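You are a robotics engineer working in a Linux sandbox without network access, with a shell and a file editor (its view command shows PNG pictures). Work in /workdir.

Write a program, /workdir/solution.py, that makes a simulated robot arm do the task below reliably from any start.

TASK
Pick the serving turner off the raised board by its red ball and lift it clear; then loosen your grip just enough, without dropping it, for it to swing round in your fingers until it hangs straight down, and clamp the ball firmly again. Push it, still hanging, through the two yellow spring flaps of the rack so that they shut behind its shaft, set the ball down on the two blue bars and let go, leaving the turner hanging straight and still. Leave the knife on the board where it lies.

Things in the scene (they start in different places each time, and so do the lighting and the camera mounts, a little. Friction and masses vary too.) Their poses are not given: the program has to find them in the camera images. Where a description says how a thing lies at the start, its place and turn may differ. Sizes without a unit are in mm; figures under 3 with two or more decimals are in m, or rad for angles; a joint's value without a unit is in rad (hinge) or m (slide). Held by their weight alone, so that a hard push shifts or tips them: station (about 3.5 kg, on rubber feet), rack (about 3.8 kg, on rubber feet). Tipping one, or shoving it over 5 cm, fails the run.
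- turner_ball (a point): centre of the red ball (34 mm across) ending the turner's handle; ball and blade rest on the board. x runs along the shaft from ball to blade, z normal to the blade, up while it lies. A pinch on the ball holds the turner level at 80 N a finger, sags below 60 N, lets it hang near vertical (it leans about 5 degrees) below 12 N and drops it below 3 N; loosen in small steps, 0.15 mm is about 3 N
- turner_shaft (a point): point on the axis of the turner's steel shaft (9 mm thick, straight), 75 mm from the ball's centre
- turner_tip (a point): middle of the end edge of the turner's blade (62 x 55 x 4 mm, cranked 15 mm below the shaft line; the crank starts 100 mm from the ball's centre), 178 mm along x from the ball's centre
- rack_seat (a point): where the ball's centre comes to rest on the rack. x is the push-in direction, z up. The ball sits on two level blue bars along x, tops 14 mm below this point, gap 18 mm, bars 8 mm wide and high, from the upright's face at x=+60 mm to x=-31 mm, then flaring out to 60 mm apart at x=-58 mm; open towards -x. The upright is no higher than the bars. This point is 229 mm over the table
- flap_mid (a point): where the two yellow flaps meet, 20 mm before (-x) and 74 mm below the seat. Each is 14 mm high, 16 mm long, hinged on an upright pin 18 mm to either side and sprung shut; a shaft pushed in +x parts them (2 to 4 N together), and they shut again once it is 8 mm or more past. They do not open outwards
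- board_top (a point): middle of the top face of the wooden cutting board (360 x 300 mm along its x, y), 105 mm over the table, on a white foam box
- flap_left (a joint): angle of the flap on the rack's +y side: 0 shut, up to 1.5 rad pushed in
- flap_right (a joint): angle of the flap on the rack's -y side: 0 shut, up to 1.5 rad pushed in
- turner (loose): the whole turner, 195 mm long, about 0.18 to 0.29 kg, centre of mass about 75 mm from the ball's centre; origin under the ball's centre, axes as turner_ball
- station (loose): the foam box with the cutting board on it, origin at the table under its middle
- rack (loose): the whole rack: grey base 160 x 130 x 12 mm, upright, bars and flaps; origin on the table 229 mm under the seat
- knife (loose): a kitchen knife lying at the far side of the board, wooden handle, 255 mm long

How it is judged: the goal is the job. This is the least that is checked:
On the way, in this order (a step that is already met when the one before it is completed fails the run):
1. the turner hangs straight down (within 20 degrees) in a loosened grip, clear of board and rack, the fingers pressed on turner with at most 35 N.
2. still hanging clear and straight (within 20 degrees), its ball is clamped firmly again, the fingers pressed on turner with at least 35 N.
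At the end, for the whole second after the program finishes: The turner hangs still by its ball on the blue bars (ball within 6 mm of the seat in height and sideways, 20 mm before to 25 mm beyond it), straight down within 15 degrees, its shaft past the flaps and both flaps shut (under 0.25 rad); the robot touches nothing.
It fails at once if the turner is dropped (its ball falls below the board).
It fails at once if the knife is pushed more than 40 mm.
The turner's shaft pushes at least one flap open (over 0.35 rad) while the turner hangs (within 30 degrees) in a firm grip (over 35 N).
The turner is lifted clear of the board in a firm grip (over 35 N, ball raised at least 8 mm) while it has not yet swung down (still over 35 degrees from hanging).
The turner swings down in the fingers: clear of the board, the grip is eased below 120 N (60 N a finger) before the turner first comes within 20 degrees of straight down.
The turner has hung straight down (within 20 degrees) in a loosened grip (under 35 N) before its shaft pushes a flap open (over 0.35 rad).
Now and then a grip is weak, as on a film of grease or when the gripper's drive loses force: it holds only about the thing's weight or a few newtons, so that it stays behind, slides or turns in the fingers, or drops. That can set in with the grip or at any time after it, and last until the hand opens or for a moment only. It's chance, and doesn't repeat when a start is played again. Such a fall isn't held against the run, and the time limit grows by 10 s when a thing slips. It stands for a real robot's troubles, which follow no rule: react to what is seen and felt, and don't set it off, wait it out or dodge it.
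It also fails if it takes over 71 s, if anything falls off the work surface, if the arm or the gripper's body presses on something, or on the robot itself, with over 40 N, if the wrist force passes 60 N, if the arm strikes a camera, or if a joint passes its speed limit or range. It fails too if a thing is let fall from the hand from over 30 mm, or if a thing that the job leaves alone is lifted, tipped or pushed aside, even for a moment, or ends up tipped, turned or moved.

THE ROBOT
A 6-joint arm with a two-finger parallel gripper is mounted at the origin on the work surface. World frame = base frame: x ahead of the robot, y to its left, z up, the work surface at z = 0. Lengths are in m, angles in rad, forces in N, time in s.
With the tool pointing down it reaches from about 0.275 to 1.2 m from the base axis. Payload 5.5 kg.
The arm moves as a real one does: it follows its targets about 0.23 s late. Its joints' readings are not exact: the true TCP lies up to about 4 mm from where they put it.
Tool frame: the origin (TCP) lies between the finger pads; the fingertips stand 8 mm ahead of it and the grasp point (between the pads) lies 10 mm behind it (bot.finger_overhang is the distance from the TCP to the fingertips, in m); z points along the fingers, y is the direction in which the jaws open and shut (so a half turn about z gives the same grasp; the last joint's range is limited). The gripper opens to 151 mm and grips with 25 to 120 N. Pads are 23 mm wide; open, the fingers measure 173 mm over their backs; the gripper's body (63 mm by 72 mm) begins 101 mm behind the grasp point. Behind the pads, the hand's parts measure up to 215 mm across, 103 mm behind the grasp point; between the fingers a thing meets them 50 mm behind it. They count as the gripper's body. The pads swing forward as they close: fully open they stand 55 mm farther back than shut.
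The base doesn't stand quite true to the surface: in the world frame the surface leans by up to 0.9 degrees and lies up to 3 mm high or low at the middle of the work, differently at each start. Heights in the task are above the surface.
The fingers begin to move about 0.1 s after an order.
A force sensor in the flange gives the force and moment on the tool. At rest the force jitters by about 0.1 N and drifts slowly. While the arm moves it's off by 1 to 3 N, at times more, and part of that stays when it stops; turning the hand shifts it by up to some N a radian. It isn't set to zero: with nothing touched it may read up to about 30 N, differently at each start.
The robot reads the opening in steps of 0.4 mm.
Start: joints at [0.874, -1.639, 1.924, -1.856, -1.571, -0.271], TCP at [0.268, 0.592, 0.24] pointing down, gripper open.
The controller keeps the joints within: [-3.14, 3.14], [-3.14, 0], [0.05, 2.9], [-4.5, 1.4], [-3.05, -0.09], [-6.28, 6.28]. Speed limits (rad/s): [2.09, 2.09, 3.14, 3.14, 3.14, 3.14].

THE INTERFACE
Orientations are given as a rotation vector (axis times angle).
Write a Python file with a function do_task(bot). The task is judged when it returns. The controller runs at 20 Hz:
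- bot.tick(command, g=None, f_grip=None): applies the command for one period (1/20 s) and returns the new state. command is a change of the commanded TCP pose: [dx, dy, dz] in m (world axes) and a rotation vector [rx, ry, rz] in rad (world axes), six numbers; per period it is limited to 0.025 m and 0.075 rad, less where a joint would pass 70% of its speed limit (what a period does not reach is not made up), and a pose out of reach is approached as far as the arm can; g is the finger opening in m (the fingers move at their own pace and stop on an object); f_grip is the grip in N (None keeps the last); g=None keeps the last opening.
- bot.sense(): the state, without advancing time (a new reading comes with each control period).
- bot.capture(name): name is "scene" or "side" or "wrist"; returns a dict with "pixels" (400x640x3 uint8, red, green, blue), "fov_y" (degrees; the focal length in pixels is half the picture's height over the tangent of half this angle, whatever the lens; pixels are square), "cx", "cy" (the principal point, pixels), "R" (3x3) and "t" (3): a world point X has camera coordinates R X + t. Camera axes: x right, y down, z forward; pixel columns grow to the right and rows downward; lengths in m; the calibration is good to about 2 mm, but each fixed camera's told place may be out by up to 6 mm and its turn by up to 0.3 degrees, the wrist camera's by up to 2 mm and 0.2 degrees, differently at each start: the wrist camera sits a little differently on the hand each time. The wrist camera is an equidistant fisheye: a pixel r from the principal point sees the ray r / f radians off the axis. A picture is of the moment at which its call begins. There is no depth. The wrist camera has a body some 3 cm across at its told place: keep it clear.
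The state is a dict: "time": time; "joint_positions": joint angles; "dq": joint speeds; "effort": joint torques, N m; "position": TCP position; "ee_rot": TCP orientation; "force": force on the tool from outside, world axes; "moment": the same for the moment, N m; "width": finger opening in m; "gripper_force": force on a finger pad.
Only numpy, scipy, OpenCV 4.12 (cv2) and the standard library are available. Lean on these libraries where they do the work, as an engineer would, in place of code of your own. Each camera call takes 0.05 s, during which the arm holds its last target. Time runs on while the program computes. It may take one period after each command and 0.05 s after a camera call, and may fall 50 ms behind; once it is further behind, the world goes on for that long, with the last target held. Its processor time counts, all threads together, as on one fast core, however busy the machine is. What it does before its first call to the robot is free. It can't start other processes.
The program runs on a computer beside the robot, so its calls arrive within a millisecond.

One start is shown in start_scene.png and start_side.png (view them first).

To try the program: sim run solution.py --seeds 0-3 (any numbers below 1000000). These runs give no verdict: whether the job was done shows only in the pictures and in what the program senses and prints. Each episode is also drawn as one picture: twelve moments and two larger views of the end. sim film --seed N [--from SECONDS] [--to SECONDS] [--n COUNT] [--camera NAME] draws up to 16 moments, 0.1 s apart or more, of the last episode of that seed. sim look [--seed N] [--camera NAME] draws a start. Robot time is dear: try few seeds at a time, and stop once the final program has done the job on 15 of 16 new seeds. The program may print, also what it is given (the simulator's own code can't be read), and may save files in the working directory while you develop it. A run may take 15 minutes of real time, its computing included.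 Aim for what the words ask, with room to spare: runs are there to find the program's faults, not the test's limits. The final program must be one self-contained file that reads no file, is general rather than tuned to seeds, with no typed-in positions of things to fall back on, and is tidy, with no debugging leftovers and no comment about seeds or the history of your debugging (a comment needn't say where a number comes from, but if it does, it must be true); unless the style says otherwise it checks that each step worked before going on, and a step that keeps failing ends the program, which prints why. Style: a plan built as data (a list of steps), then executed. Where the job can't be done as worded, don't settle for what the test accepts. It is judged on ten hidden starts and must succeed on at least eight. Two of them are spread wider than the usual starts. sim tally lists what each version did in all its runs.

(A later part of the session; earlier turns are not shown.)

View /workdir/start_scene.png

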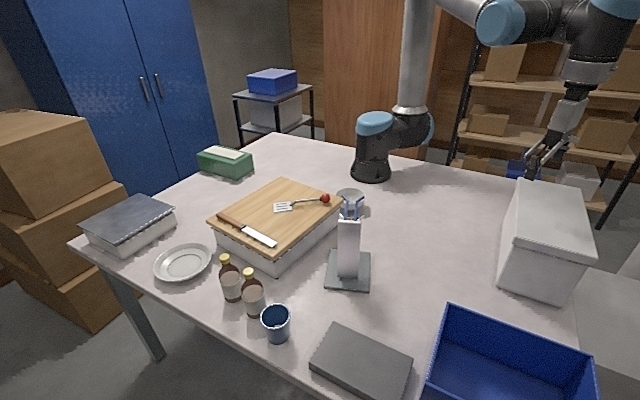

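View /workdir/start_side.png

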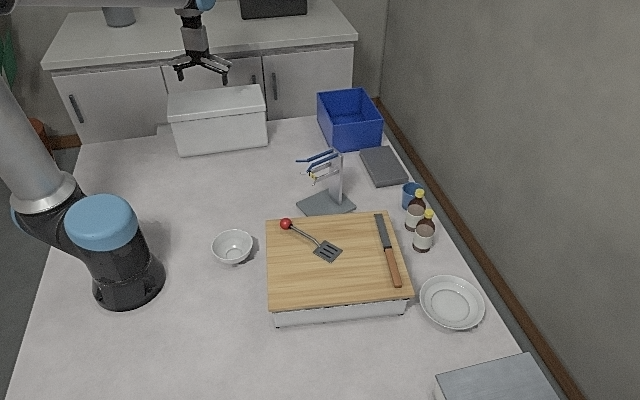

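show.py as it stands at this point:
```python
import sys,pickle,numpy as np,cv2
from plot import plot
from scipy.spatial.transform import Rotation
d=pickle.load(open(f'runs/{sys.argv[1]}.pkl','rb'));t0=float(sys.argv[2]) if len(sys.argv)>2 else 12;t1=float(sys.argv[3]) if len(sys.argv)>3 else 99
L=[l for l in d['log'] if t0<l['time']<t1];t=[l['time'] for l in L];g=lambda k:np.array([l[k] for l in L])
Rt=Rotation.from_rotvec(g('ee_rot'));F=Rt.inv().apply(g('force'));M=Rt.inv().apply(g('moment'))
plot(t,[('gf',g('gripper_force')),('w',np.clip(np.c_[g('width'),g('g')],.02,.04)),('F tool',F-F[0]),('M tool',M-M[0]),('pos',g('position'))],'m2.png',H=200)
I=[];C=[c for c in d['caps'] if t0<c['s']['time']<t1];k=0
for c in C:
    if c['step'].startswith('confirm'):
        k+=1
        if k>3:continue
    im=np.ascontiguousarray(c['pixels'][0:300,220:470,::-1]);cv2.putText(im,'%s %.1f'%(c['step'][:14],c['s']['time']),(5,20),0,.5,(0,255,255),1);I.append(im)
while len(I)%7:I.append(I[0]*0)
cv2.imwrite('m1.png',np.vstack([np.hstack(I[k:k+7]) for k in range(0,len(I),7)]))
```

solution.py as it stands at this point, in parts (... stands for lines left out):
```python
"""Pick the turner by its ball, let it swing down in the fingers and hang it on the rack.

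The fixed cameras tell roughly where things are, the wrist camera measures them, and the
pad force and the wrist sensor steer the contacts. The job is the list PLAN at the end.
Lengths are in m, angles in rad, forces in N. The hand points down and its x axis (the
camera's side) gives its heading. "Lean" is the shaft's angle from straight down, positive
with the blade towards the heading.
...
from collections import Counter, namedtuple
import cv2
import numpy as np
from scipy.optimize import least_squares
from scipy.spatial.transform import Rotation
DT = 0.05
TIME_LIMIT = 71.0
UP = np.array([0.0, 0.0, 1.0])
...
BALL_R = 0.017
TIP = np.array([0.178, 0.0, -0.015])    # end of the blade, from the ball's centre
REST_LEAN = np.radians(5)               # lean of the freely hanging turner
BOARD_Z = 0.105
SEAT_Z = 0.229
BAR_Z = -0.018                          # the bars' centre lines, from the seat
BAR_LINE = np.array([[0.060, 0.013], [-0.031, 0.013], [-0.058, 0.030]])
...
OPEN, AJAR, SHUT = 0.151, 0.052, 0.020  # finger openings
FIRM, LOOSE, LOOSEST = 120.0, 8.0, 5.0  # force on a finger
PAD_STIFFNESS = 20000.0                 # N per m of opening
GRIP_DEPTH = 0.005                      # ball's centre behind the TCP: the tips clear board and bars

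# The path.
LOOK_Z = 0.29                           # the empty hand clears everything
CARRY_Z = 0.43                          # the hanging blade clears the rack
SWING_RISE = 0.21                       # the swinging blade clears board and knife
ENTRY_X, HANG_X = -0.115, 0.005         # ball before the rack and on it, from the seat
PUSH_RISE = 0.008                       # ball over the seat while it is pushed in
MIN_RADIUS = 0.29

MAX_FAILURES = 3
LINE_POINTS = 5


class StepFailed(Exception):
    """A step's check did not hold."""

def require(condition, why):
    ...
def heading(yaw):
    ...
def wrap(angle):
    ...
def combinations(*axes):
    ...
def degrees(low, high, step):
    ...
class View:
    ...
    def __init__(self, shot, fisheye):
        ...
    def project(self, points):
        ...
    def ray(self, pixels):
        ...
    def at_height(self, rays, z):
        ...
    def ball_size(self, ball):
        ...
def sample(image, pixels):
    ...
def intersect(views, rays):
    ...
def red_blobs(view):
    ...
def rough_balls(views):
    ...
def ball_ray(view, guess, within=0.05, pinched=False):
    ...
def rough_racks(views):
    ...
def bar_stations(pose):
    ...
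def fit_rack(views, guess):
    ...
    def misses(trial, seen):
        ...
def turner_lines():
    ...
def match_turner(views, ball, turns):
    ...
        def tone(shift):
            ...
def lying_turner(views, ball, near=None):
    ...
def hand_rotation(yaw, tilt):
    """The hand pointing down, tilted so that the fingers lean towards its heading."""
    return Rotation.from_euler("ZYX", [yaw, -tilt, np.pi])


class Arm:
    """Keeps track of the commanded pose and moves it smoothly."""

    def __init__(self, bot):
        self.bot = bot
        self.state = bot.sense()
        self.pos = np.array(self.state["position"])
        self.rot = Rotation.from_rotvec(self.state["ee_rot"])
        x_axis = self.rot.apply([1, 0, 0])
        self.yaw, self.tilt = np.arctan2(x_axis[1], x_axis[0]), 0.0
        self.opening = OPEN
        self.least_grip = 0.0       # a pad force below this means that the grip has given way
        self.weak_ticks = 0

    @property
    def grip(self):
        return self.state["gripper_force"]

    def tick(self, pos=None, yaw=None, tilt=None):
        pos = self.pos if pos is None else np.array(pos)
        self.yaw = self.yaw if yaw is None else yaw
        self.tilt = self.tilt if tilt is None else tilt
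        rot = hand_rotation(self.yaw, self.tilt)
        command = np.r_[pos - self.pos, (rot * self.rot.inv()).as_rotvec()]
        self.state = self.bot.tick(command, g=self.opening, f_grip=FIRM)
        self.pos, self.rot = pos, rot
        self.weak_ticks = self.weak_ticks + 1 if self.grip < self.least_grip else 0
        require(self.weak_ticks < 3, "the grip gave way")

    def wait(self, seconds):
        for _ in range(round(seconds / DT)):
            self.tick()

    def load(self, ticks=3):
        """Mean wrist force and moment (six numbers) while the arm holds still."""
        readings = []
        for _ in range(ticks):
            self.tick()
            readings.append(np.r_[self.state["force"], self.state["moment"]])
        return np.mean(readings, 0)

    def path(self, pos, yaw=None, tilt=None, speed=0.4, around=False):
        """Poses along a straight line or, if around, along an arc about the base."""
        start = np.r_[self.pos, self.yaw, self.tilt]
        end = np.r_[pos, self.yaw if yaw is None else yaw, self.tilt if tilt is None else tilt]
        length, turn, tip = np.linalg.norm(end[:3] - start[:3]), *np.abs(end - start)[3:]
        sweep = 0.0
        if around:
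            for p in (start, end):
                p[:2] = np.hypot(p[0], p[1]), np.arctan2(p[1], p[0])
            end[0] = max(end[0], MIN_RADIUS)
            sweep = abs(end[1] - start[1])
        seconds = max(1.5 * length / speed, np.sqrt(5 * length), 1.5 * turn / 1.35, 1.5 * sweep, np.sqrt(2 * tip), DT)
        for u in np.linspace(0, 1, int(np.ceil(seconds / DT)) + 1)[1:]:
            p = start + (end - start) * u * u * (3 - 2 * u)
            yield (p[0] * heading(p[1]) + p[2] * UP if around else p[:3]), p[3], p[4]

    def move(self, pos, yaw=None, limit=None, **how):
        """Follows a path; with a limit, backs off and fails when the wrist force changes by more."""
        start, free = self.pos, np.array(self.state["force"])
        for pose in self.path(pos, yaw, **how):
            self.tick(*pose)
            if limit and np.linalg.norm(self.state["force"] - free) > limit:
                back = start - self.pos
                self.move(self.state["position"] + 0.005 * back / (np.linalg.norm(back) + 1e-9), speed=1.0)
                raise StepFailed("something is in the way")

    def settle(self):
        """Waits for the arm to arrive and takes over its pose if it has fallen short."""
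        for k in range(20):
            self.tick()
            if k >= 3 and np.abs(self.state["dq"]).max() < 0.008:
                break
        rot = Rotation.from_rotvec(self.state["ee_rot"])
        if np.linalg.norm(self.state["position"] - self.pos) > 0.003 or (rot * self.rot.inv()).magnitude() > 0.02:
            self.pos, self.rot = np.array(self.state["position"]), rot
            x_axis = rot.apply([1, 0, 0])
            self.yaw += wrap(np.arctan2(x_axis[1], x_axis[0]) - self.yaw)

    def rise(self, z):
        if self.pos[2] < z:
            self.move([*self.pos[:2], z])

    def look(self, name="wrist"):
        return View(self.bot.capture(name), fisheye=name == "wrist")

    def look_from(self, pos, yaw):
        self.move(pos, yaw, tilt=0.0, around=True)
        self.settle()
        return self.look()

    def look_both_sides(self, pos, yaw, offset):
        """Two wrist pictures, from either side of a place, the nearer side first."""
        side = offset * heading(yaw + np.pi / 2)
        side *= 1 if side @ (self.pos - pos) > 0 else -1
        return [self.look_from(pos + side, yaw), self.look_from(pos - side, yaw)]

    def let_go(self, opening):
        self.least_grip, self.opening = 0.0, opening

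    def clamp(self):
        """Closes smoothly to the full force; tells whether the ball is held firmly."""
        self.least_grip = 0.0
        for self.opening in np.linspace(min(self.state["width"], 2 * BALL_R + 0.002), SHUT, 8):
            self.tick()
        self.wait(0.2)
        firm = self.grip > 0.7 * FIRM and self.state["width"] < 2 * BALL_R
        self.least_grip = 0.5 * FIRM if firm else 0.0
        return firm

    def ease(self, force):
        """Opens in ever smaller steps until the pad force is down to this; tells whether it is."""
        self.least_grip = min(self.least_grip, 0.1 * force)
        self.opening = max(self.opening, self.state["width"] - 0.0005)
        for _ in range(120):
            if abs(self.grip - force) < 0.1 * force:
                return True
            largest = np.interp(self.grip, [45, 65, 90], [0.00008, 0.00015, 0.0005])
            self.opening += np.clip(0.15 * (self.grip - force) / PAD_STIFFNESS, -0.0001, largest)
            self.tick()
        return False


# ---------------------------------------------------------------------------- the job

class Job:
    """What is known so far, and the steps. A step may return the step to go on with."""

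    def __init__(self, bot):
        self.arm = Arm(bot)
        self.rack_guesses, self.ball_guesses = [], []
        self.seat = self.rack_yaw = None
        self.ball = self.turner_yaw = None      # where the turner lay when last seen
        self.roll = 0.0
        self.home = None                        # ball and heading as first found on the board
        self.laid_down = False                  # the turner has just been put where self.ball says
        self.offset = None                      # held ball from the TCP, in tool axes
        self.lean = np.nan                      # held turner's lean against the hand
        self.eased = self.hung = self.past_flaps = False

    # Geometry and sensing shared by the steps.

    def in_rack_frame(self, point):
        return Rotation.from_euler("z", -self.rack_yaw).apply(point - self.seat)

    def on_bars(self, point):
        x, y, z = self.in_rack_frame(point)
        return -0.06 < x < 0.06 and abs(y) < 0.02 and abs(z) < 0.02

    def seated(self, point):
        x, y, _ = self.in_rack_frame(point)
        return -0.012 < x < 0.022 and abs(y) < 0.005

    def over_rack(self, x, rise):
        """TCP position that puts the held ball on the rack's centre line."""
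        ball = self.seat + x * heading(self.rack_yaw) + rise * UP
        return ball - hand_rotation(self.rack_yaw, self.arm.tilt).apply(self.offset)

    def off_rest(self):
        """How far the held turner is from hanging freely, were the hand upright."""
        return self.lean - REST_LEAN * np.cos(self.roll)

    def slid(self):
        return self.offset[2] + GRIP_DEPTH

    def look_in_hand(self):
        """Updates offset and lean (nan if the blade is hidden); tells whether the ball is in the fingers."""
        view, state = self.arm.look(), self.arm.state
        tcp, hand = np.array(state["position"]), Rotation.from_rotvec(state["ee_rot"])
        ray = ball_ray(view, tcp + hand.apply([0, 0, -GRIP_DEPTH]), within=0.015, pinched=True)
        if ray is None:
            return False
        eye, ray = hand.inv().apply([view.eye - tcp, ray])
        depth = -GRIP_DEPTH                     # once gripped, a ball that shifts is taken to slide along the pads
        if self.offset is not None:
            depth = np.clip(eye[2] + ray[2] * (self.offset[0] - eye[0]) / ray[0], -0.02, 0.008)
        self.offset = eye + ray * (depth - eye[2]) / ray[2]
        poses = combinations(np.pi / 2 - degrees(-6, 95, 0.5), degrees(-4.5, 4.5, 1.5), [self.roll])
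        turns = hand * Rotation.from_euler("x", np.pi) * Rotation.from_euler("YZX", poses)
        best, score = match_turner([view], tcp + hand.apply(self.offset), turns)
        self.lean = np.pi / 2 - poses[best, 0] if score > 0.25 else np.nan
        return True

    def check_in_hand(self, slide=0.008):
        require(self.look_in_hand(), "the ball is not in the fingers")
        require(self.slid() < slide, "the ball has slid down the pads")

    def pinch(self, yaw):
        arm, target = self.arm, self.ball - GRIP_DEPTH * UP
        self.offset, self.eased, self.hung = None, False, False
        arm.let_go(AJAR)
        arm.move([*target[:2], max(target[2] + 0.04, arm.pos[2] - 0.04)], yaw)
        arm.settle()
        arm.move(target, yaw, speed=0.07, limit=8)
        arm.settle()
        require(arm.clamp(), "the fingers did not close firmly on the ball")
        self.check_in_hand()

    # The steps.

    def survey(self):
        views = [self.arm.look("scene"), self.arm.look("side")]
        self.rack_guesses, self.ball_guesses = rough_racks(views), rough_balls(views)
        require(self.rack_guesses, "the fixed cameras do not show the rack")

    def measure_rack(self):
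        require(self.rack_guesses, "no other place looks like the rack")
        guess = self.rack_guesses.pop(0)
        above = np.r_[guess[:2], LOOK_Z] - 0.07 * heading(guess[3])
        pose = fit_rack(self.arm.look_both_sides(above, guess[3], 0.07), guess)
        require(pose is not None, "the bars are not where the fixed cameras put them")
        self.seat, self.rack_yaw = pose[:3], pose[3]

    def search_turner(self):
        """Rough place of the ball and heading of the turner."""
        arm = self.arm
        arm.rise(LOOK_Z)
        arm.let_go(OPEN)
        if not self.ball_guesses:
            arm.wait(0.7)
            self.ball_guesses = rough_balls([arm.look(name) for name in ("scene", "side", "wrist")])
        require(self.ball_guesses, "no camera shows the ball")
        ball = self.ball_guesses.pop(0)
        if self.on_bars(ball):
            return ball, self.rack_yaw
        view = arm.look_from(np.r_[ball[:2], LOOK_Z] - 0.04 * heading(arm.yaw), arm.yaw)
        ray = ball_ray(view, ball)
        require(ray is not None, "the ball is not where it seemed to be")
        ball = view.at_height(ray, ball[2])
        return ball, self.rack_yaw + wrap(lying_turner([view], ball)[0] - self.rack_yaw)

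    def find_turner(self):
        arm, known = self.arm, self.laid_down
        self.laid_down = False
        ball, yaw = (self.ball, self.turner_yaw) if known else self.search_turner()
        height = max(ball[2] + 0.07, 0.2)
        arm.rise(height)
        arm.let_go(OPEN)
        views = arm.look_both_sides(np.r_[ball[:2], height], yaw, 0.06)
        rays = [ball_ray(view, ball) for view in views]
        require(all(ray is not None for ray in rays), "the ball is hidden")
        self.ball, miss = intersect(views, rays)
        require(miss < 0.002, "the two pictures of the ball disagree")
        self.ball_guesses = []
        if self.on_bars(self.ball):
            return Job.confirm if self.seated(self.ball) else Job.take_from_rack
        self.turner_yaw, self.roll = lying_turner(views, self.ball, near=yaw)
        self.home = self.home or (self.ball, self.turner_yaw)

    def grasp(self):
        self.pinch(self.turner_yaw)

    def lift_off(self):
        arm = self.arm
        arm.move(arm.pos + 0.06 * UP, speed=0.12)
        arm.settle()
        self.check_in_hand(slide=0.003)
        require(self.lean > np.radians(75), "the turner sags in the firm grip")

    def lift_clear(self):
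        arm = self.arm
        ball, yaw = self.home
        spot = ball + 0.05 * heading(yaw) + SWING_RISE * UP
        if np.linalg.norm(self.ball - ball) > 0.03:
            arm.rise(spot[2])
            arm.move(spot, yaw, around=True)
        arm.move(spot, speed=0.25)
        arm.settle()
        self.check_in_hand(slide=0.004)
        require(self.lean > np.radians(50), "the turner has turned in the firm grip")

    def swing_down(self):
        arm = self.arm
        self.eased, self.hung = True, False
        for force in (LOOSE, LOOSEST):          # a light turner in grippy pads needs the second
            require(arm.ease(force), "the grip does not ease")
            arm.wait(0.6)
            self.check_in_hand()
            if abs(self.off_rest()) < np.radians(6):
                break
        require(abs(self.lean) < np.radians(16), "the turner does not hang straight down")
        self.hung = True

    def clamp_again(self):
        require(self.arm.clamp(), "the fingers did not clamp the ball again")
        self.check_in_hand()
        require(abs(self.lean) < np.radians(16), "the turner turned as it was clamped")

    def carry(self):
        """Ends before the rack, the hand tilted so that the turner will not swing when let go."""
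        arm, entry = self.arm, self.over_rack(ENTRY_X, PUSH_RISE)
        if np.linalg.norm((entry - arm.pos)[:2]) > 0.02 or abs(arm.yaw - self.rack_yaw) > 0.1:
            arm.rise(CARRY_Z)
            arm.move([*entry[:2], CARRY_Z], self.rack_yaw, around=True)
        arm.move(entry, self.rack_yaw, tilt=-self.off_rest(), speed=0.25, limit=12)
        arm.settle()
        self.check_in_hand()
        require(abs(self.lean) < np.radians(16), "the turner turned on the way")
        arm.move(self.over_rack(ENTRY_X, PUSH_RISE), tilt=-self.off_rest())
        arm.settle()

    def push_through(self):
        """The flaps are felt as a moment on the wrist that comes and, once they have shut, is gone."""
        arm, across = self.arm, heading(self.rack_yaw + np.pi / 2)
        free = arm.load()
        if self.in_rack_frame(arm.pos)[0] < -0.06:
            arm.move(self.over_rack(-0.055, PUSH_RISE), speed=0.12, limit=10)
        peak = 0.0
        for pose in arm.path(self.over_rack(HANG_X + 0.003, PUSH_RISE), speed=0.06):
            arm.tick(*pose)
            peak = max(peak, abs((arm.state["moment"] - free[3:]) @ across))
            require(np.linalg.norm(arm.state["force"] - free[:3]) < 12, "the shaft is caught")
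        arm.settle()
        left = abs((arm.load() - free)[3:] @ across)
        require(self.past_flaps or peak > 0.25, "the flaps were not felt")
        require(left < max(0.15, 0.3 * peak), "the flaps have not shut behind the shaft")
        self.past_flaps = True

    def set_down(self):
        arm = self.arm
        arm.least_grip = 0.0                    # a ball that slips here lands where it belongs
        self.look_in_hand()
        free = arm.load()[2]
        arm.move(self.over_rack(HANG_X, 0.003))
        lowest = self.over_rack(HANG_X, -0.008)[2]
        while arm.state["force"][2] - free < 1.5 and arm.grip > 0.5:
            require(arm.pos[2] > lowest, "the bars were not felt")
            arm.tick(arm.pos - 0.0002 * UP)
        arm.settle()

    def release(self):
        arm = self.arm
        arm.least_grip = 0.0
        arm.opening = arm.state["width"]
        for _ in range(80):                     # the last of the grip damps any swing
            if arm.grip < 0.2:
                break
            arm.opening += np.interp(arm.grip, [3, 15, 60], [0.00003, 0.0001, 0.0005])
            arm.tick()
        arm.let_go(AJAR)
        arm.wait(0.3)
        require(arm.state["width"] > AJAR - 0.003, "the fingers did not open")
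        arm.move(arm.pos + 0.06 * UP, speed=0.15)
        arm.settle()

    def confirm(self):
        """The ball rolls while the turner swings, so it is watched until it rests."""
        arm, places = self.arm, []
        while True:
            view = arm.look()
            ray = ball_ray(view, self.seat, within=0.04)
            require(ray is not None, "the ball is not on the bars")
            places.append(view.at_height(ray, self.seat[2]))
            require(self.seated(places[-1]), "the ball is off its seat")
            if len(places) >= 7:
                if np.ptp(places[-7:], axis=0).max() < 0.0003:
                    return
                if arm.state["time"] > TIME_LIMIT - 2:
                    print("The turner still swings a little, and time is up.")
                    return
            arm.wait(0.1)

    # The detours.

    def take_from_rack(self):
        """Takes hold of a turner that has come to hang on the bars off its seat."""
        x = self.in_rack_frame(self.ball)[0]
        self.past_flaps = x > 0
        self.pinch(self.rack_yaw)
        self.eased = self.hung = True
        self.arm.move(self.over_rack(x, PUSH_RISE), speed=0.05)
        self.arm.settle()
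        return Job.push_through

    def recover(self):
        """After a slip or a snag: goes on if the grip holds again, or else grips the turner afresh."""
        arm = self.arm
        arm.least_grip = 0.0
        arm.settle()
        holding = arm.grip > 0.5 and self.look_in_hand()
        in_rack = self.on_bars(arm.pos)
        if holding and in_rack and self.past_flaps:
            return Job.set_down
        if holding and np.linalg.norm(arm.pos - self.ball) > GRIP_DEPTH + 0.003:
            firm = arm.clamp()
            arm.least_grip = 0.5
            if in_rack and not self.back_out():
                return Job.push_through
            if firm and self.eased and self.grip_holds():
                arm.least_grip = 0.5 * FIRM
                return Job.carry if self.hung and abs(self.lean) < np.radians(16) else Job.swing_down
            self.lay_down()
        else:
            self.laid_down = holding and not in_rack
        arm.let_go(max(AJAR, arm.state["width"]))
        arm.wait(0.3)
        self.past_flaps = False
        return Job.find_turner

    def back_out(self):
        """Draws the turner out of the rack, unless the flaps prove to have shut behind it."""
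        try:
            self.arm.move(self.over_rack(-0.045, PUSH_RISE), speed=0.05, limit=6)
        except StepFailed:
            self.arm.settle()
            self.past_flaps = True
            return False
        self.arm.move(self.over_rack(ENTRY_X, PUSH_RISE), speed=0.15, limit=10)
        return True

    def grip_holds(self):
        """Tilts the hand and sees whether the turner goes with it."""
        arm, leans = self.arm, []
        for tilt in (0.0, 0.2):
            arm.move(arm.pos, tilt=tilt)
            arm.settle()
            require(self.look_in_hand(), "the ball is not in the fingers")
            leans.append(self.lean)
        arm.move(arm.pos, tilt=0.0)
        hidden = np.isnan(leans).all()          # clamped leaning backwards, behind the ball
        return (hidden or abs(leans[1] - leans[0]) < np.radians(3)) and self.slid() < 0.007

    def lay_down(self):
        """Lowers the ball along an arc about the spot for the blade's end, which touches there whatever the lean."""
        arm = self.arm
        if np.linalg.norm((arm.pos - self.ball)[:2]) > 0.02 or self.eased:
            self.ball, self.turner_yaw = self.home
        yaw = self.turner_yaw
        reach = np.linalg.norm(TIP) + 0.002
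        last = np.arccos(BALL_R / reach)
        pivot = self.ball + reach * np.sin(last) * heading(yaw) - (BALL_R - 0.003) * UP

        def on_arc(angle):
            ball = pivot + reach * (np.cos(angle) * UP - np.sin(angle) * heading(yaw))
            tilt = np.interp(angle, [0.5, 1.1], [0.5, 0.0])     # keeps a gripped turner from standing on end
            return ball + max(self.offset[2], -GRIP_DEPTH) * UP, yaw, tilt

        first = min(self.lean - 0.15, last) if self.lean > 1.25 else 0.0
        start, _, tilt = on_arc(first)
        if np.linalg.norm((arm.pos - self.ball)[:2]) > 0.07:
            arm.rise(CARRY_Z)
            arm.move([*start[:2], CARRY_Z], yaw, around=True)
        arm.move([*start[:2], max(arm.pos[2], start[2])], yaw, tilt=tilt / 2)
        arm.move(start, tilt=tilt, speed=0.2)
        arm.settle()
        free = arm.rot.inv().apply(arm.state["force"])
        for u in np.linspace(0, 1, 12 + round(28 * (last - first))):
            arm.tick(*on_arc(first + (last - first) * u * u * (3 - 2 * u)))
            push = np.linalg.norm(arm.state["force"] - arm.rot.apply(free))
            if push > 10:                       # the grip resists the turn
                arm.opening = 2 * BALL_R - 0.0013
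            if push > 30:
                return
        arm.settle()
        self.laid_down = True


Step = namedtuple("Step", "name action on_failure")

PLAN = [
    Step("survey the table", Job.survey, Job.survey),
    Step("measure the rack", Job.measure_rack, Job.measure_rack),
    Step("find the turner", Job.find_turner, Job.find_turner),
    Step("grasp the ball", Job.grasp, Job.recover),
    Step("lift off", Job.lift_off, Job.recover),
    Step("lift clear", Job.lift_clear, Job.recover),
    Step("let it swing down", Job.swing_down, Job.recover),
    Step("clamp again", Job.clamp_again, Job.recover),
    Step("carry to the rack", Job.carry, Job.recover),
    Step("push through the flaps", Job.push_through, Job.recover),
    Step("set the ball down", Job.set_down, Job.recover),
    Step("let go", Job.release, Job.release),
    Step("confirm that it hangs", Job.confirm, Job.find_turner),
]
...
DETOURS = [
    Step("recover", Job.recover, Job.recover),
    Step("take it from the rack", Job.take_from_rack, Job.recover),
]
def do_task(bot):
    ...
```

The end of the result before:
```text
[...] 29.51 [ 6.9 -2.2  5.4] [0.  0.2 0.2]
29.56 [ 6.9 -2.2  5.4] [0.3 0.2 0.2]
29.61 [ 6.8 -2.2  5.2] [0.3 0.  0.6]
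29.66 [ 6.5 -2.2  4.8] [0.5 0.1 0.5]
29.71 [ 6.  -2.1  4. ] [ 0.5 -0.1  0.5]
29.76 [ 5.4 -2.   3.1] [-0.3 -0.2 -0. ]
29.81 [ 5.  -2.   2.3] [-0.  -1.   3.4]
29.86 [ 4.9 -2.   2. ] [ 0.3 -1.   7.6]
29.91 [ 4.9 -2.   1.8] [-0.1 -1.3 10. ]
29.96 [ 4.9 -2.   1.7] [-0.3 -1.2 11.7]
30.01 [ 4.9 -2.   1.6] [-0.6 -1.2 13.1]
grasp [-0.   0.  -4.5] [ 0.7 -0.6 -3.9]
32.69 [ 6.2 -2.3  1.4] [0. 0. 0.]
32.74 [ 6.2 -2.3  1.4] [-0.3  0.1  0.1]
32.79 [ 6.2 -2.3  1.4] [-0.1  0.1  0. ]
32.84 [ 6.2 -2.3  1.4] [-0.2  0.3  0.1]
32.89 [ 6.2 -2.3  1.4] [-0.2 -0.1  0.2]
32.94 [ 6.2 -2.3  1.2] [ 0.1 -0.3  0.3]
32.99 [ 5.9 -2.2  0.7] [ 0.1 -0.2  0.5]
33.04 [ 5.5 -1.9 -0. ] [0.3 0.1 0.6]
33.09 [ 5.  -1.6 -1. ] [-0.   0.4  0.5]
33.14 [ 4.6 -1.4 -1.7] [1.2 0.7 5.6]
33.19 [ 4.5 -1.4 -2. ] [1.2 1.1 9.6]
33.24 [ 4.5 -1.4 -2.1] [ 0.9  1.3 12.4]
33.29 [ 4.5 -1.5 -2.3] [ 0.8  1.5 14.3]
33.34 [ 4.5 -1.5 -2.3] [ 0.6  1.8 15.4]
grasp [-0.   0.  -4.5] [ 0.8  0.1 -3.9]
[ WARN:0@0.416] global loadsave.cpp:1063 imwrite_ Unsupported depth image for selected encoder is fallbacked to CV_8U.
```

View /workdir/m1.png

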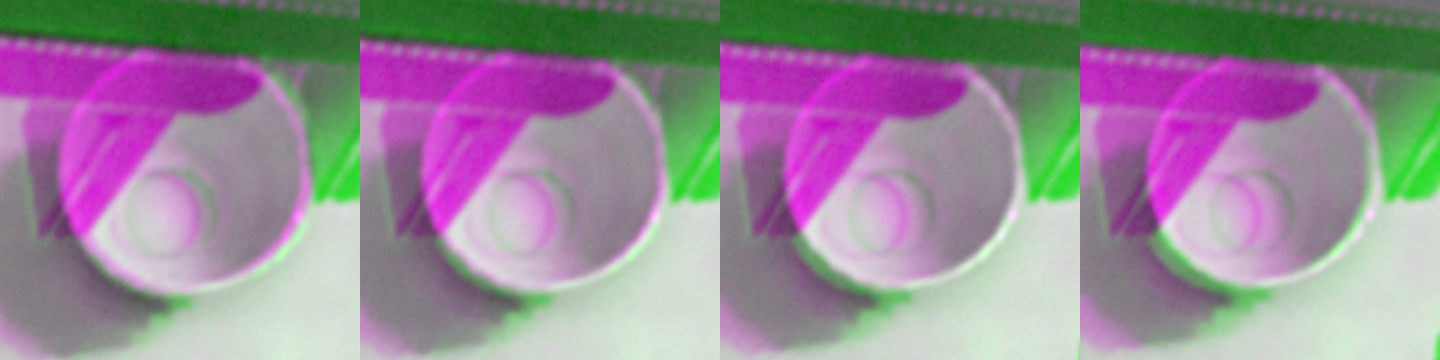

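```bash
cd /workdir; python3 - <<'E'
s=open('solution.py').read()
def rep(a,b,n=1):
    global s
    assert s.count(a)==n,(a,s.count(a))
    s=s.replace(a,b)
rep('''ENTRY_X, HANG_X = -0.115, 0.005         # ball before the rack and on it, from the seat
PUSH_RISE = 0.008                       # ball over the seat while it is pushed in
''','''ENTRY = (-0.115, 0.035)                 # ball before the rack, along and above the seat
PUSH_RISE = 0.010                       # ball above the seat while it is pushed in
HANG_X = 0.005                          # ball on the bars, along from the seat
''')
s=s.replace("over_rack(ENTRY_X, PUSH_RISE)","over_rack(*ENTRY)")
rep("peak = max(peak, abs((arm.state[\"moment\"] - free[3:]) @ across))","peak = max(peak, (arm.state[\"moment\"] - free[3:]) @ across)")
rep("arm.move(self.over_rack(HANG_X, 0.003))","arm.move(self.over_rack(HANG_X, 0.007))")
rep("arm.tick(arm.pos - 0.0002 * UP)","arm.tick(arm.pos - 0.00025 * UP)")
rep('''        sweep = 0.0
''','''        sweep = 0.0                 # of the base joint, which the last joint has to make up for
''')
rep('''            sweep = abs(end[1] - start[1])
        seconds = max(1.5 * length / speed, np.sqrt(5 * length), 1.5 * turn / 1.35, 1.5 * sweep, np.sqrt(2 * tip), DT)
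''','''            sweep = end[1] - start[1]
        at_top_speed = max(length / speed, abs(turn) / 1.35, abs(sweep), abs(turn - sweep) / 1.9)
        seconds = max(1.5 * at_top_speed, np.sqrt(5 * length), np.sqrt(2 * abs(tip)), DT)
''')
rep("*np.abs(end - start)[3:]","*(end - start)[3:]")
rep("> 0.003 or (rot * self.rot.inv()).magnitude() > 0.02","> 0.002 or (rot * self.rot.inv()).magnitude() > 0.01")
rep("arm.move([*entry[:2], CARRY_Z], self.rack_yaw, around=True)","arm.move([*entry[:2], CARRY_Z], self.rack_yaw, tilt=-self.off_rest(), around=True)")
open('solution.py','w').write(s)
E
cat solution.py devtail.py > dev.py; sim run dev.py --seeds 3-10
```

```text
seed 3: ran (35.24 s, 0.39 s of it while the program computed)
  peaks (forces smoothed over 0.04 s; joint_speed as a share of its limit): {'wrist_N': 17.81, 'joint_speed': 0.4}
  printed:
    The turner hangs on the rack.
    0fdd91ae |survetab@0.0 |measurac@0.4 |findtur@3.9 |graspbal@8.9 90.5(0.76,y-0.3,s-0.0) |liftoff@12.1 87.0(0.78,y-0.3,s-0.5) |liftcle@13.4 87.0(0.78,y-0.3,s-0.4) |letdow@14.9 10.5(0.67,y-0.6,s-1.9) |clampaga@18.6 12.0(0.67,y-0.7,s-0.4) |carryrac@19.2 11.5(0.74,y-0.5,s-0.2) |pushfla@24.1 |setdow@27.1 12.0(0.50,y-0.7,s-0.2) |letgo@29.0 |confihan@32.9
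    seat [580.5 238.3 228.7] yaw -16 ball [ 434.4 -280.8  115.8] roll 0.0 end [ 4.9  0.3 -0. ] mean 4.91 ptp 0.08 0.08
seed 4: ran (37.79 s, 0.39 s of it while the program computed)
  peaks (forces smoothed over 0.04 s; joint_speed as a share of its limit): {'wrist_N': 16.25, 'joint_speed': 0.41}
  printed:
    The turner hangs on the rack.
    0d3661ef |survetab@0.0 |measurac@0.4 |findtur@5.4 |graspbal@10.9 86.5(0.76,y0.1,s-0.0) |liftoff@13.9 86.5(0.78,y0.1,s0.5) |liftcle@15.1 86.5(0.78,y-0.0,s0.2) |letdow@16.7 12.5(0.61,y-0.1,s-1.5) 9.0(0.60,y0.0,s-1.5) |clampaga@22.1 12.0(0.62,y0.0,s-0.2) |carryrac@22.7 12.0(0.73,y0.0,s-1.1) |pushfla@26.9 |setdow@30.0 -5.5(0.49,y-0.0,s-0.6) |letgo@31.6 |confihan@35.4
    seat [ 622.8 -293.5  231.5] yaw -15 ball [464.5 195.6 124.5] roll 0.0 end [4.2 0.4 0. ] mean 4.19 ptp 0.18 0.18
seed 5: ran (36.58 s, 0.42 s of it while the program computed)
  peaks (forces smoothed over 0.04 s; joint_speed as a share of its limit): {'wrist_N': 14.81, 'joint_speed': 0.45}
  printed:
    The turner hangs on the rack.
    107cf8ac |survetab@0.0 |measurac@0.4 |findtur@4.1 |graspbal@9.0 88.0(0.73,y0.6,s-0.0) |liftoff@12.3 86.5(0.77,y0.9,s-1.2) |liftcle@13.5 86.5(0.78,y0.7,s-1.2) |letdow@15.1 6.5(0.64,y0.5,s-2.6) |clampaga@18.5 8.5(0.65,y0.8,s-1.4) |carryrac@19.2 8.5(0.70,y0.9,s-1.2) |pushfla@23.9 |setdow@26.9 -6.0(0.53,y0.8,s-0.5) |letgo@28.8 |confihan@34.2
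    seat [562.9 291.9 231. ] yaw -21 ball [ 391.7 -194.5  115.6] roll 0.0 end [5.  0.4 0. ] mean 5.01 ptp 0.12 0.12
seed 6: ran (35.26 s, 0.41 s of it while the program computed)
  peaks (forces smoothed over 0.04 s; joint_speed as a share of its limit): {'wrist_N': 16.75, 'joint_speed': 0.44}
  printed:
    The turner hangs on the rack.
    0e2435a9 |survetab@0.0 |measurac@0.4 |findtur@4.9 |graspbal@9.9 87.0(0.74,y0.5,s-0.0) |liftoff@12.9 86.5(0.76,y0.5,s-0.9) |liftcle@14.2 86.5(0.78,y0.5,s-1.0) |letdow@15.8 6.5(0.75,y0.4,s-2.1) |clampaga@19.4 9.0(0.77,y0.3,s-0.8) |carryrac@20.1 9.0(0.77,y0.3,s-0.6) |pushfla@24.1 |setdow@27.2 -5.5(0.53,y0.7,s-0.3) |letgo@29.0 |confihan@32.9
    seat [ 465.6 -154.5  233.2] yaw -8 ball [392.5 243.1 126.6] roll 0.0 end [5.  0.7 0. ] mean 5.03 ptp 0.10 0.10
seed 7: ran (35.73 s, 0.38 s of it while the program computed)
  peaks (forces smoothed over 0.04 s; joint_speed as a share of its limit): {'wrist_N': 15.27, 'joint_speed': 0.42}
  printed:
    The turner hangs on the rack.
    0fd0b73a |survetab@0.0 |measurac@0.4 |findtur@3.6 |graspbal@8.5 87.0(0.76,y-0.3,s-0.0) |liftoff@11.6 87.0(0.78,y-0.5,s0.2) |liftcle@12.9 87.0(0.76,y-0.9,s-0.2) |letdow@14.5 4.0(0.61,y-0.8,s-1.3) |clampaga@18.1 5.5(0.61,y-1.0,s0.0) |carryrac@18.7 5.5(0.70,y-0.3,s0.6) |pushfla@22.9 |setdow@25.9 5.0(0.45,y-0.3,s8.1) |letgo@28.1 |confihan@33.4
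    seat [567.  315.  234.5] yaw 15 ball [ 411.3 -103.9  119.5] roll 0.0 end [ 5.6 -0.4  0. ] mean 5.56 ptp 0.05 0.05
seed 8: ran (39.45 s, 0.35 s of it while the program computed)
  peaks (forces smoothed over 0.04 s; joint_speed as a share of its limit): {'wrist_N': 15.4, 'joint_speed': 0.38}
  printed:
    The turner hangs on the rack.
    0f1ed023 |survetab@0.0 |measurac@0.3 |findtur@5.2 |graspbal@10.6 86.5(0.74,y-0.9,s-0.0) |liftoff@13.6 86.0(0.78,y-0.6,s-1.7) |liftcle@14.8 77.5(0.82,y-0.8,s3.3) |letdow@16.4 12.0(0.78,y-0.9,s0.8) 11.0(0.76,y-1.0,s0.7) |clampaga@22.6 13.0(0.78,y-1.0,s2.3) |carryrac@23.2 13.0(0.77,y-1.2,s2.8) |pushfla@27.4 |setdow@30.4 -5.0(0.57,y-0.9,s3.3) |letgo@31.6 |confihan@37.1
    seat [ 521.3 -230.9  229.8] yaw -6 ball [432.  162.2 122.1] roll 0.0 end [3.4 0.7 0. ] mean 3.35 ptp 0.08 0.08
seed 9: ran (36.17 s, 0.32 s of it while the program computed)
  peaks (forces smoothed over 0.04 s; joint_speed as a share of its limit): {'wrist_N': 14.62, 'joint_speed': 0.55}
  printed:
    The turner hangs on the rack.
    0f5d7fd7 |survetab@0.0 |measurac@0.3 |findtur@3.9 |graspbal@10.3 86.0(0.71,y1.0,s0.0) |liftoff@13.3 86.0(0.71,y1.1,s0.3) |liftcle@14.5 85.0(0.74,y1.0,s-0.0) |letdow@16.1 6.0(0.48,y0.7,s-1.5) |clampaga@19.8 7.5(0.49,y0.7,s0.1) |carryrac@20.5 7.5(0.57,y0.5,s-0.7) |pushfla@25.4 |setdow@28.4 -5.5(0.55,y0.6,s-1.1) |letgo@29.7 |confihan@33.8
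    seat [447.3 138.3 228.7] yaw 6 ball [ 546.2 -426.8  124.5] roll 0.0 end [3.9 0.5 0. ] mean 3.96 ptp 0.16 0.16
seed 10: ran (40.39 s, 0.39 s of it while the program computed)
  peaks (forces smoothed over 0.04 s; joint_speed as a share of its limit): {'wrist_N': 16.3, 'joint_speed': 0.43}
  printed:
    The turner hangs on the rack.
    0fbc85df |survetab@0.0 |measurac@0.4 |findtur@5.2 |graspbal@11.3 90.0(0.73,y-1.5,s-0.0) |liftoff@14.3 88.0(0.74,y-1.5,s-0.4) |liftcle@15.6 88.0(0.74,y-1.5,s-0.2) |letdow@17.1 12.5(0.61,y-1.6,s-2.0) 10.0(0.59,y-1.6,s-2.0) |clampaga@22.6 12.5(0.62,y-1.7,s-0.5) |carryrac@23.2 12.5(0.54,y-2.2,s-2.4) |pushfla@28.3 |setdow@31.3 -6.0(0.58,y-2.3,s-2.0) |letgo@32.6 |confihan@38.0
    seat [ 534.9 -222.1  229.4] yaw 16 ball [555.3  36.8 122.8] roll 0.0 end [3.7 1.1 0. ] mean 3.71 ptp 0.09 0.09
seed 3 drawn, picture: /workdir/pics/film_31_3.png
seed 4 drawn, picture: /workdir/pics/film_31_4.png
seed 5 drawn, picture: /workdir/pics/film_31_5.png
seed 6 drawn, picture: /workdir/pics/film_31_6.png
seed 7 drawn, picture: /workdir/pics/film_31_7.png
seed 8 drawn, picture: /workdir/pics/film_31_8.png
seed 9 drawn, picture: /workdir/pics/film_31_9.png
seed 10 drawn, picture: /workdir/pics/film_31_10.png
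8 run
```

```bash
cd /workdir; python3 show.py 0fd0b73a 18
cat > mkfault.sh <<'E'
# usage: mkfault.sh kind step delay
cat solution.py devtail.py - > devf.py <<X

def FAULT(B,g,f):
    t=B.b.sense()['time']; st=getattr(B,'fs',0)
    if st==0 and B.step.startswith('$2') and t>B.t0+$3: st=B.fs=1; B.ft=t; print('inject $1 at',round(t,1))
    if st==1:
        if '$1'=='drop':
            if t>B.ft+0.3: B.fs=2
            return 0.036,f
        if g>0.04: B.fs=2
        else: return max(g,0.0332 if '$1'=='feeble' else 0.0326),f
    return g,f
X
E
bash mkfault.sh weak "lift clear" 0.4; sim run devf.py --seeds 3; python3 show.py 0fdd91ae 12 32;
```

View /workdir/m2.png

```text
seed 3: ran (59.25 s, 0.35 s of it while the program computed)
  peaks (forces smoothed over 0.04 s; joint_speed as a share of its limit): {'wrist_N': 17.83, 'joint_speed': 0.4}
  printed:
    inject weak at 13.8
    14.1 s: 'lift clear' failed: the grip gave way
    26.9 s: 'grasp the ball' failed: the fingers did not close firmly on the ball
    The turner hangs on the rack.
    0fdd91ae |survetab@0.0 |measurac@0.4 |findtur@3.9 |graspbal@8.9 90.5(0.76,y-0.1,s-0.0) |liftoff@12.1 87.0(0.77,y-0.2,s-0.3) |liftcle@13.4 |recovrec@14.1 2.0(0.60,y-0.5,s-0.3) |findtur@20.7 |graspbal@23.8 |recovrec@26.9 92.5(0.75,y-0.3,s-0.0) |findtur@27.5 |graspbal@30.5 90.5(0.75,y-0.2,s-0.0) |liftoff@33.7 82.0(0.81,y-0.4,s2.6) |liftcle@34.9 82.0(0.80,y-0.3,s2.7) |letdow@36.5 13.5(0.68,y-0.6,s1.0) 10.5(0.66,y-0.6,s1.0) |clampaga@42.4 13.0(0.68,y-0.7,s2.6) |carryrac@43.0 13.5(0.75,y-0.7,s2.6) |pushfla@48.0 |setdow@51.0 13.5(0.50,y-0.7,s2.9) |letgo@52.8 |confihan@56.9
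    seat [580.5 238.3 228.7] yaw -16 ball [ 434.3 -280.   115.7] roll 0.0 end [4.4 0.3 0. ] mean 4.42 ptp 0.07 0.07
seed 3 drawn, picture: /workdir/pics/film_32_3.png
1 run
```

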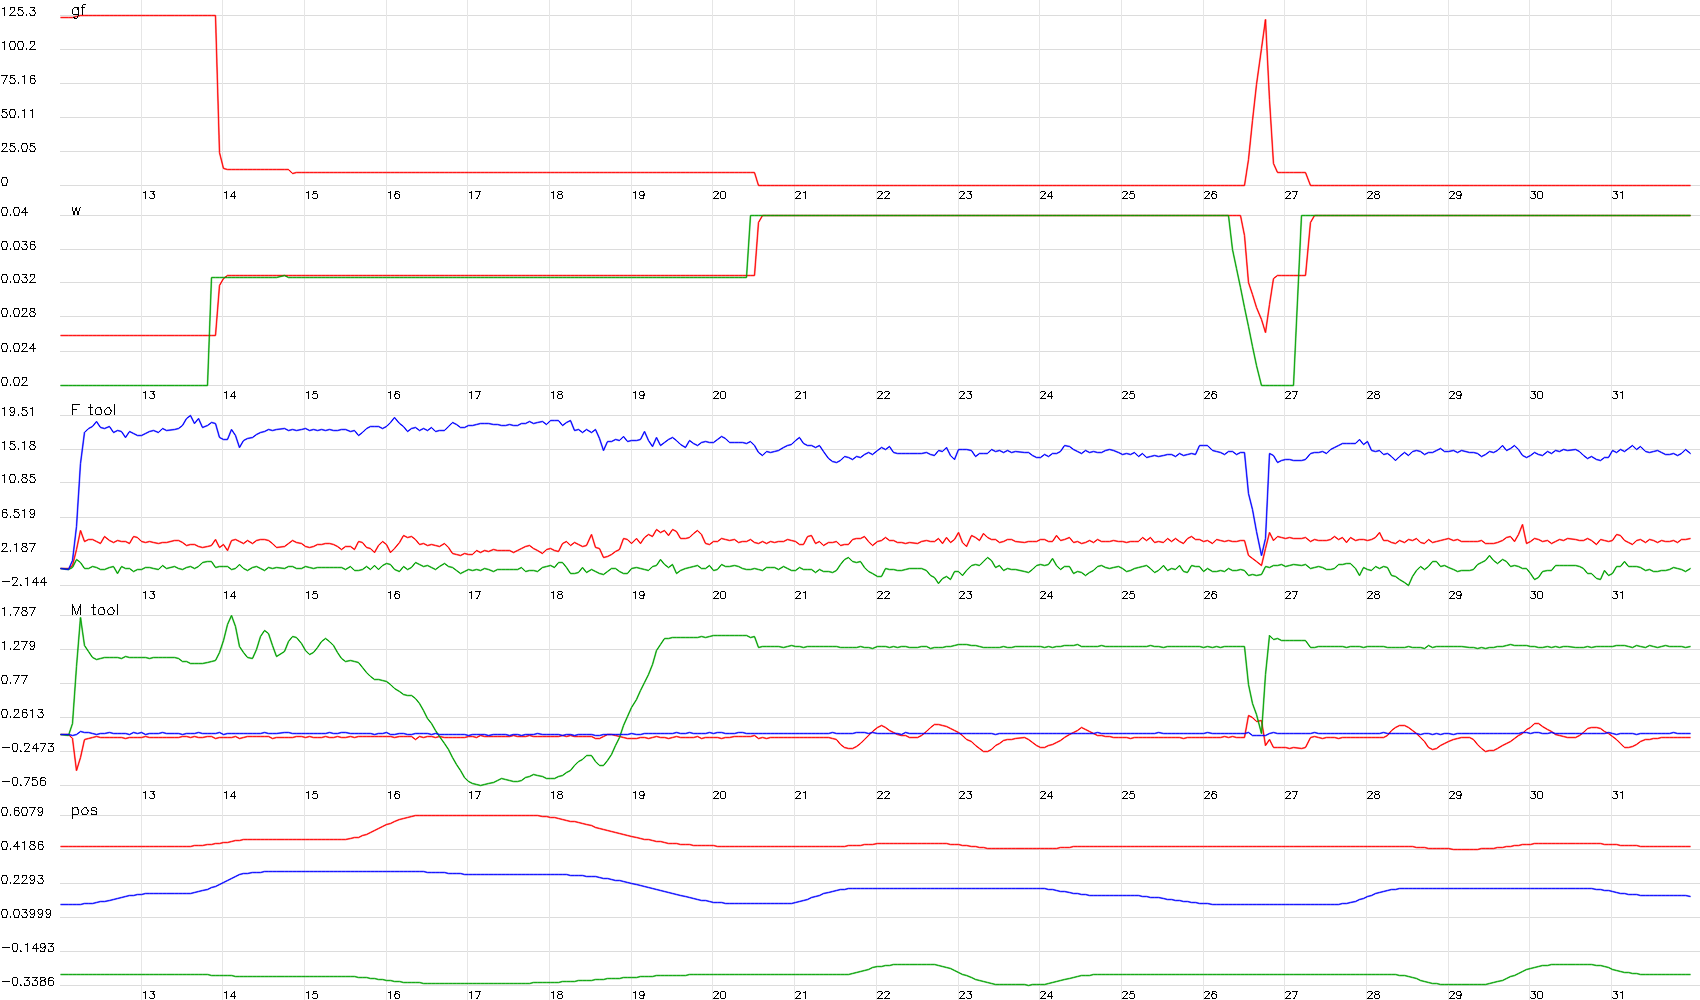

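```bash
cd /workdir; python3 - <<'E'
s=open('solution.py').read()
def rep(a,b,n=1):
    global s
    assert s.count(a)==n,(a,s.count(a))
    s=s.replace(a,b)
rep("MAX_FAILURES = 3","MAX_FAILURES = 4")
rep('''        arm.move([*target[:2], max(target[2] + 0.04, arm.pos[2] - 0.04)], yaw)
        arm.settle()
        arm.move(target, yaw, speed=0.07, limit=8)
''','''        if np.linalg.norm(arm.pos - target) > 0.004:
            arm.move([*target[:2], max(target[2] + 0.04, arm.pos[2] - 0.04)], yaw)
            arm.settle()
        arm.move(target, yaw, speed=0.07, limit=8)
''')
rep('''        if holding and np.linalg.norm(arm.pos - self.ball) > GRIP_DEPTH + 0.003:
''','''        lifted = np.linalg.norm(arm.pos - self.ball) > GRIP_DEPTH + 0.003
        if holding and lifted:
''')
rep('''        else:
            self.laid_down = holding and not in_rack
        arm.let_go(max(AJAR, arm.state["width"]))
        arm.wait(0.3)
        self.past_flaps = False
        return Job.find_turner
''','''        arm.let_go(max(AJAR, arm.state["width"]))
        arm.wait(0.3)
        self.past_flaps = False
        return Job.grasp if holding and not lifted and not in_rack else Job.find_turner
''')
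rep("first = min(self.lean - 0.15, last) if self.lean > 1.25 else 0.0","first = min(self.lean - 0.15, last) if self.lean > 0.8 else 0.0")
rep('''        arm.move([*start[:2], max(arm.pos[2], start[2])], yaw, tilt=tilt / 2)
''','''        arm.rise(start[2] + 0.015)
        arm.move([*start[:2], arm.pos[2]], yaw, tilt=tilt / 2)
''')
open('solution.py','w').write(s)
E
bash mkfault.sh weak "push" 1.2; sim run devf.py --seeds 4; bash mkfault.sh drop "let it swing" 3.2; sim run devf.py --seeds 5-6;  bash mkfault.sh drop "carry" 2.6; sim run devf.py --seeds 7
```

```text
seed 4: ran (70.63 s, 0.38 s of it while the program computed)
  peaks (forces smoothed over 0.04 s; joint_speed as a share of its limit): {'wrist_N': 16.22, 'joint_speed': 0.42}
  printed:
    13.9 s: 'grasp the ball' failed: the fingers did not close firmly on the ball
    inject weak at 29.9
    30.1 s: 'push through the flaps' failed: the grip gave way
    The turner hangs on the rack.
    0d3661ef |survetab@0.0 |measurac@0.4 |findtur@5.5 |graspbal@10.9 |recovrec@13.9 86.5(0.76,y-0.1,s-0.0) |graspbal@14.5 86.5(0.77,y0.0,s-0.0) |liftoff@15.4 86.5(0.78,y0.0,s0.0) |liftcle@16.6 85.5(0.78,y0.2,s-0.6) |letdow@18.2 12.0(0.63,y-0.1,s-1.7) 9.5(0.62,y-0.1,s-1.8) |clampaga@23.6 12.0(0.62,y-0.1,s-0.6) |carryrac@24.2 11.5(0.74,y-0.1,s-1.1) |pushfla@28.6 |recovrec@30.1 4.0(0.45,y-0.1,s-2.4) |findtur@40.2 |graspbal@43.3 86.5(0.74,y0.1,s-0.0) |liftoff@46.3 86.5(0.78,y0.2,s-0.1) |liftcle@47.6 86.5(0.77,y-0.0,s-0.2) |letdow@49.1 12.0(0.61,y-0.0,s-1.8) 9.0(0.59,y-0.0,s-1.7) |clampaga@54.6 12.0(0.61,y-0.0,s-0.3) |carryrac@55.2 10.5(0.68,y-0.4,s2.1) |pushfla@59.8 |setdow@62.8 -5.5(0.43,y-0.0,s2.3) |letgo@64.2 |confihan@68.3
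    seat [ 622.9 -293.5  231.4] yaw -15 ball [464.3 196.6 124.6] roll 0.0 end [3.8 0.3 0. ] mean 3.78 ptp 0.07 0.07
seed 4 drawn, picture: /workdir/pics/film_33_4.png
1 run
seed 5: stopped at 29.78 s: the force at the wrist passed 60 N (29.78 s, 0.27 s of it while the program computed)
  peaks (forces smoothed over 0.04 s; joint_speed as a share of its limit): {'wrist_N': 61.11, 'joint_speed': 0.45}
  printed:
    inject drop at 18.3
    19.1 s: 'clamp again' failed: the fingers did not clamp the ball again
    107cf8ac |survetab@0.0 |measurac@0.4 |findtur@4.0 |graspbal@9.0 87.0(0.73,y0.5,s-0.0) |liftoff@12.3 86.5(0.77,y1.0,s-2.1) |liftcle@13.5 86.5(0.78,y0.7,s-1.7) |letdow@15.1 6.5(0.64,y0.3,s5.2) |clampaga@18.5 |recovrec@19.1 |findtur@19.6 |graspbal@24.7
    seat [562.9 291.9 231. ] yaw -21 ball [323.9 -84.    9.5] roll 0.0 end None 
seed 6: stopped at 36.53 s: the arm or the gripper's body pressed on something with over 40 N (arm upper on turner_c3) (36.53 s, 0.3 s of it while the program computed)
  peaks (forces smoothed over 0.04 s; joint_speed as a share of its limit): {'wrist_N': 40.18, 'joint_speed': 0.44}
  printed:
    inject drop at 18.9
    19.1 s: 'let it swing down' failed: the grip gave way
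    34.4 s: 'lift off' failed: the turner sags in the firm grip
    0e2435a9 |survetab@0.0 |measurac@0.4 |findtur@4.8 |graspbal@9.8 88.0(0.74,y0.6,s-0.0) |liftoff@12.8 87.0(0.75,y0.5,s0.5) |liftcle@14.1 87.0(0.78,y0.6,s0.1) |letdow@15.7 |recovrec@19.1 |findtur@19.6 |graspbal@28.0 26.5(0.35,y0.8,s-0.0) |liftoff@33.1 20.5(0.37,y0.7,s0.0) |recovrec@34.5 20.0(0.37,y0.7,s0.0)
    seat [ 465.6 -154.5  233.2] yaw -8 ball [245.2 216.   21.2] roll 3.490658503988659 end None 
seed 5 drawn, picture: /workdir/pics/film_35_5.png
seed 6 drawn, picture: /workdir/pics/film_35_6.png
2 run
seed 7: ran (59.08 s, 0.38 s of it while the program computed)
  peaks (forces smoothed over 0.04 s; joint_speed as a share of its limit): {'wrist_N': 17.36, 'joint_speed': 0.42}
  printed:
    inject drop at 21.6
    21.9 s: 'carry to the rack' failed: the grip gave way
    The turner hangs on the rack.
    0fd0b73a |survetab@0.0 |measurac@0.4 |findtur@3.6 |graspbal@8.5 87.0(0.76,y-0.5,s-0.0) |liftoff@11.6 87.0(0.78,y-0.4,s0.1) |liftcle@12.8 82.0(0.80,y-0.7,s3.0) |letdow@14.3 10.0(0.64,y-1.0,s1.3) |clampaga@18.3 10.0(0.65,y-1.0,s2.8) |carryrac@19.0 |recovrec@21.9 |findtur@22.8 |graspbal@27.9 87.5(0.63,y0.1,s-0.0) |liftoff@33.3 90.5(0.68,y0.1,s0.0) |liftcle@34.6 88.5(0.77,y-0.6,s-1.1) |letdow@37.8 3.0(0.61,y-0.7,s-1.9) |clampaga@41.1 4.0(0.62,y-0.7,s-0.6) |carryrac@41.8 4.5(0.63,y-0.2,s-0.0) |pushfla@46.2 |setdow@49.2 3.0(0.41,y-0.3,s0.3) |letgo@51.7 |confihan@56.7
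    seat [567.  315.  234.5] yaw 15 ball [295.5 228.2  14.6] roll 0.0 end [ 6.2 -0.4  0. ] mean 6.25 ptp 0.10 0.10
seed 7 drawn, picture: /workdir/pics/film_36_7.png
1 run
```

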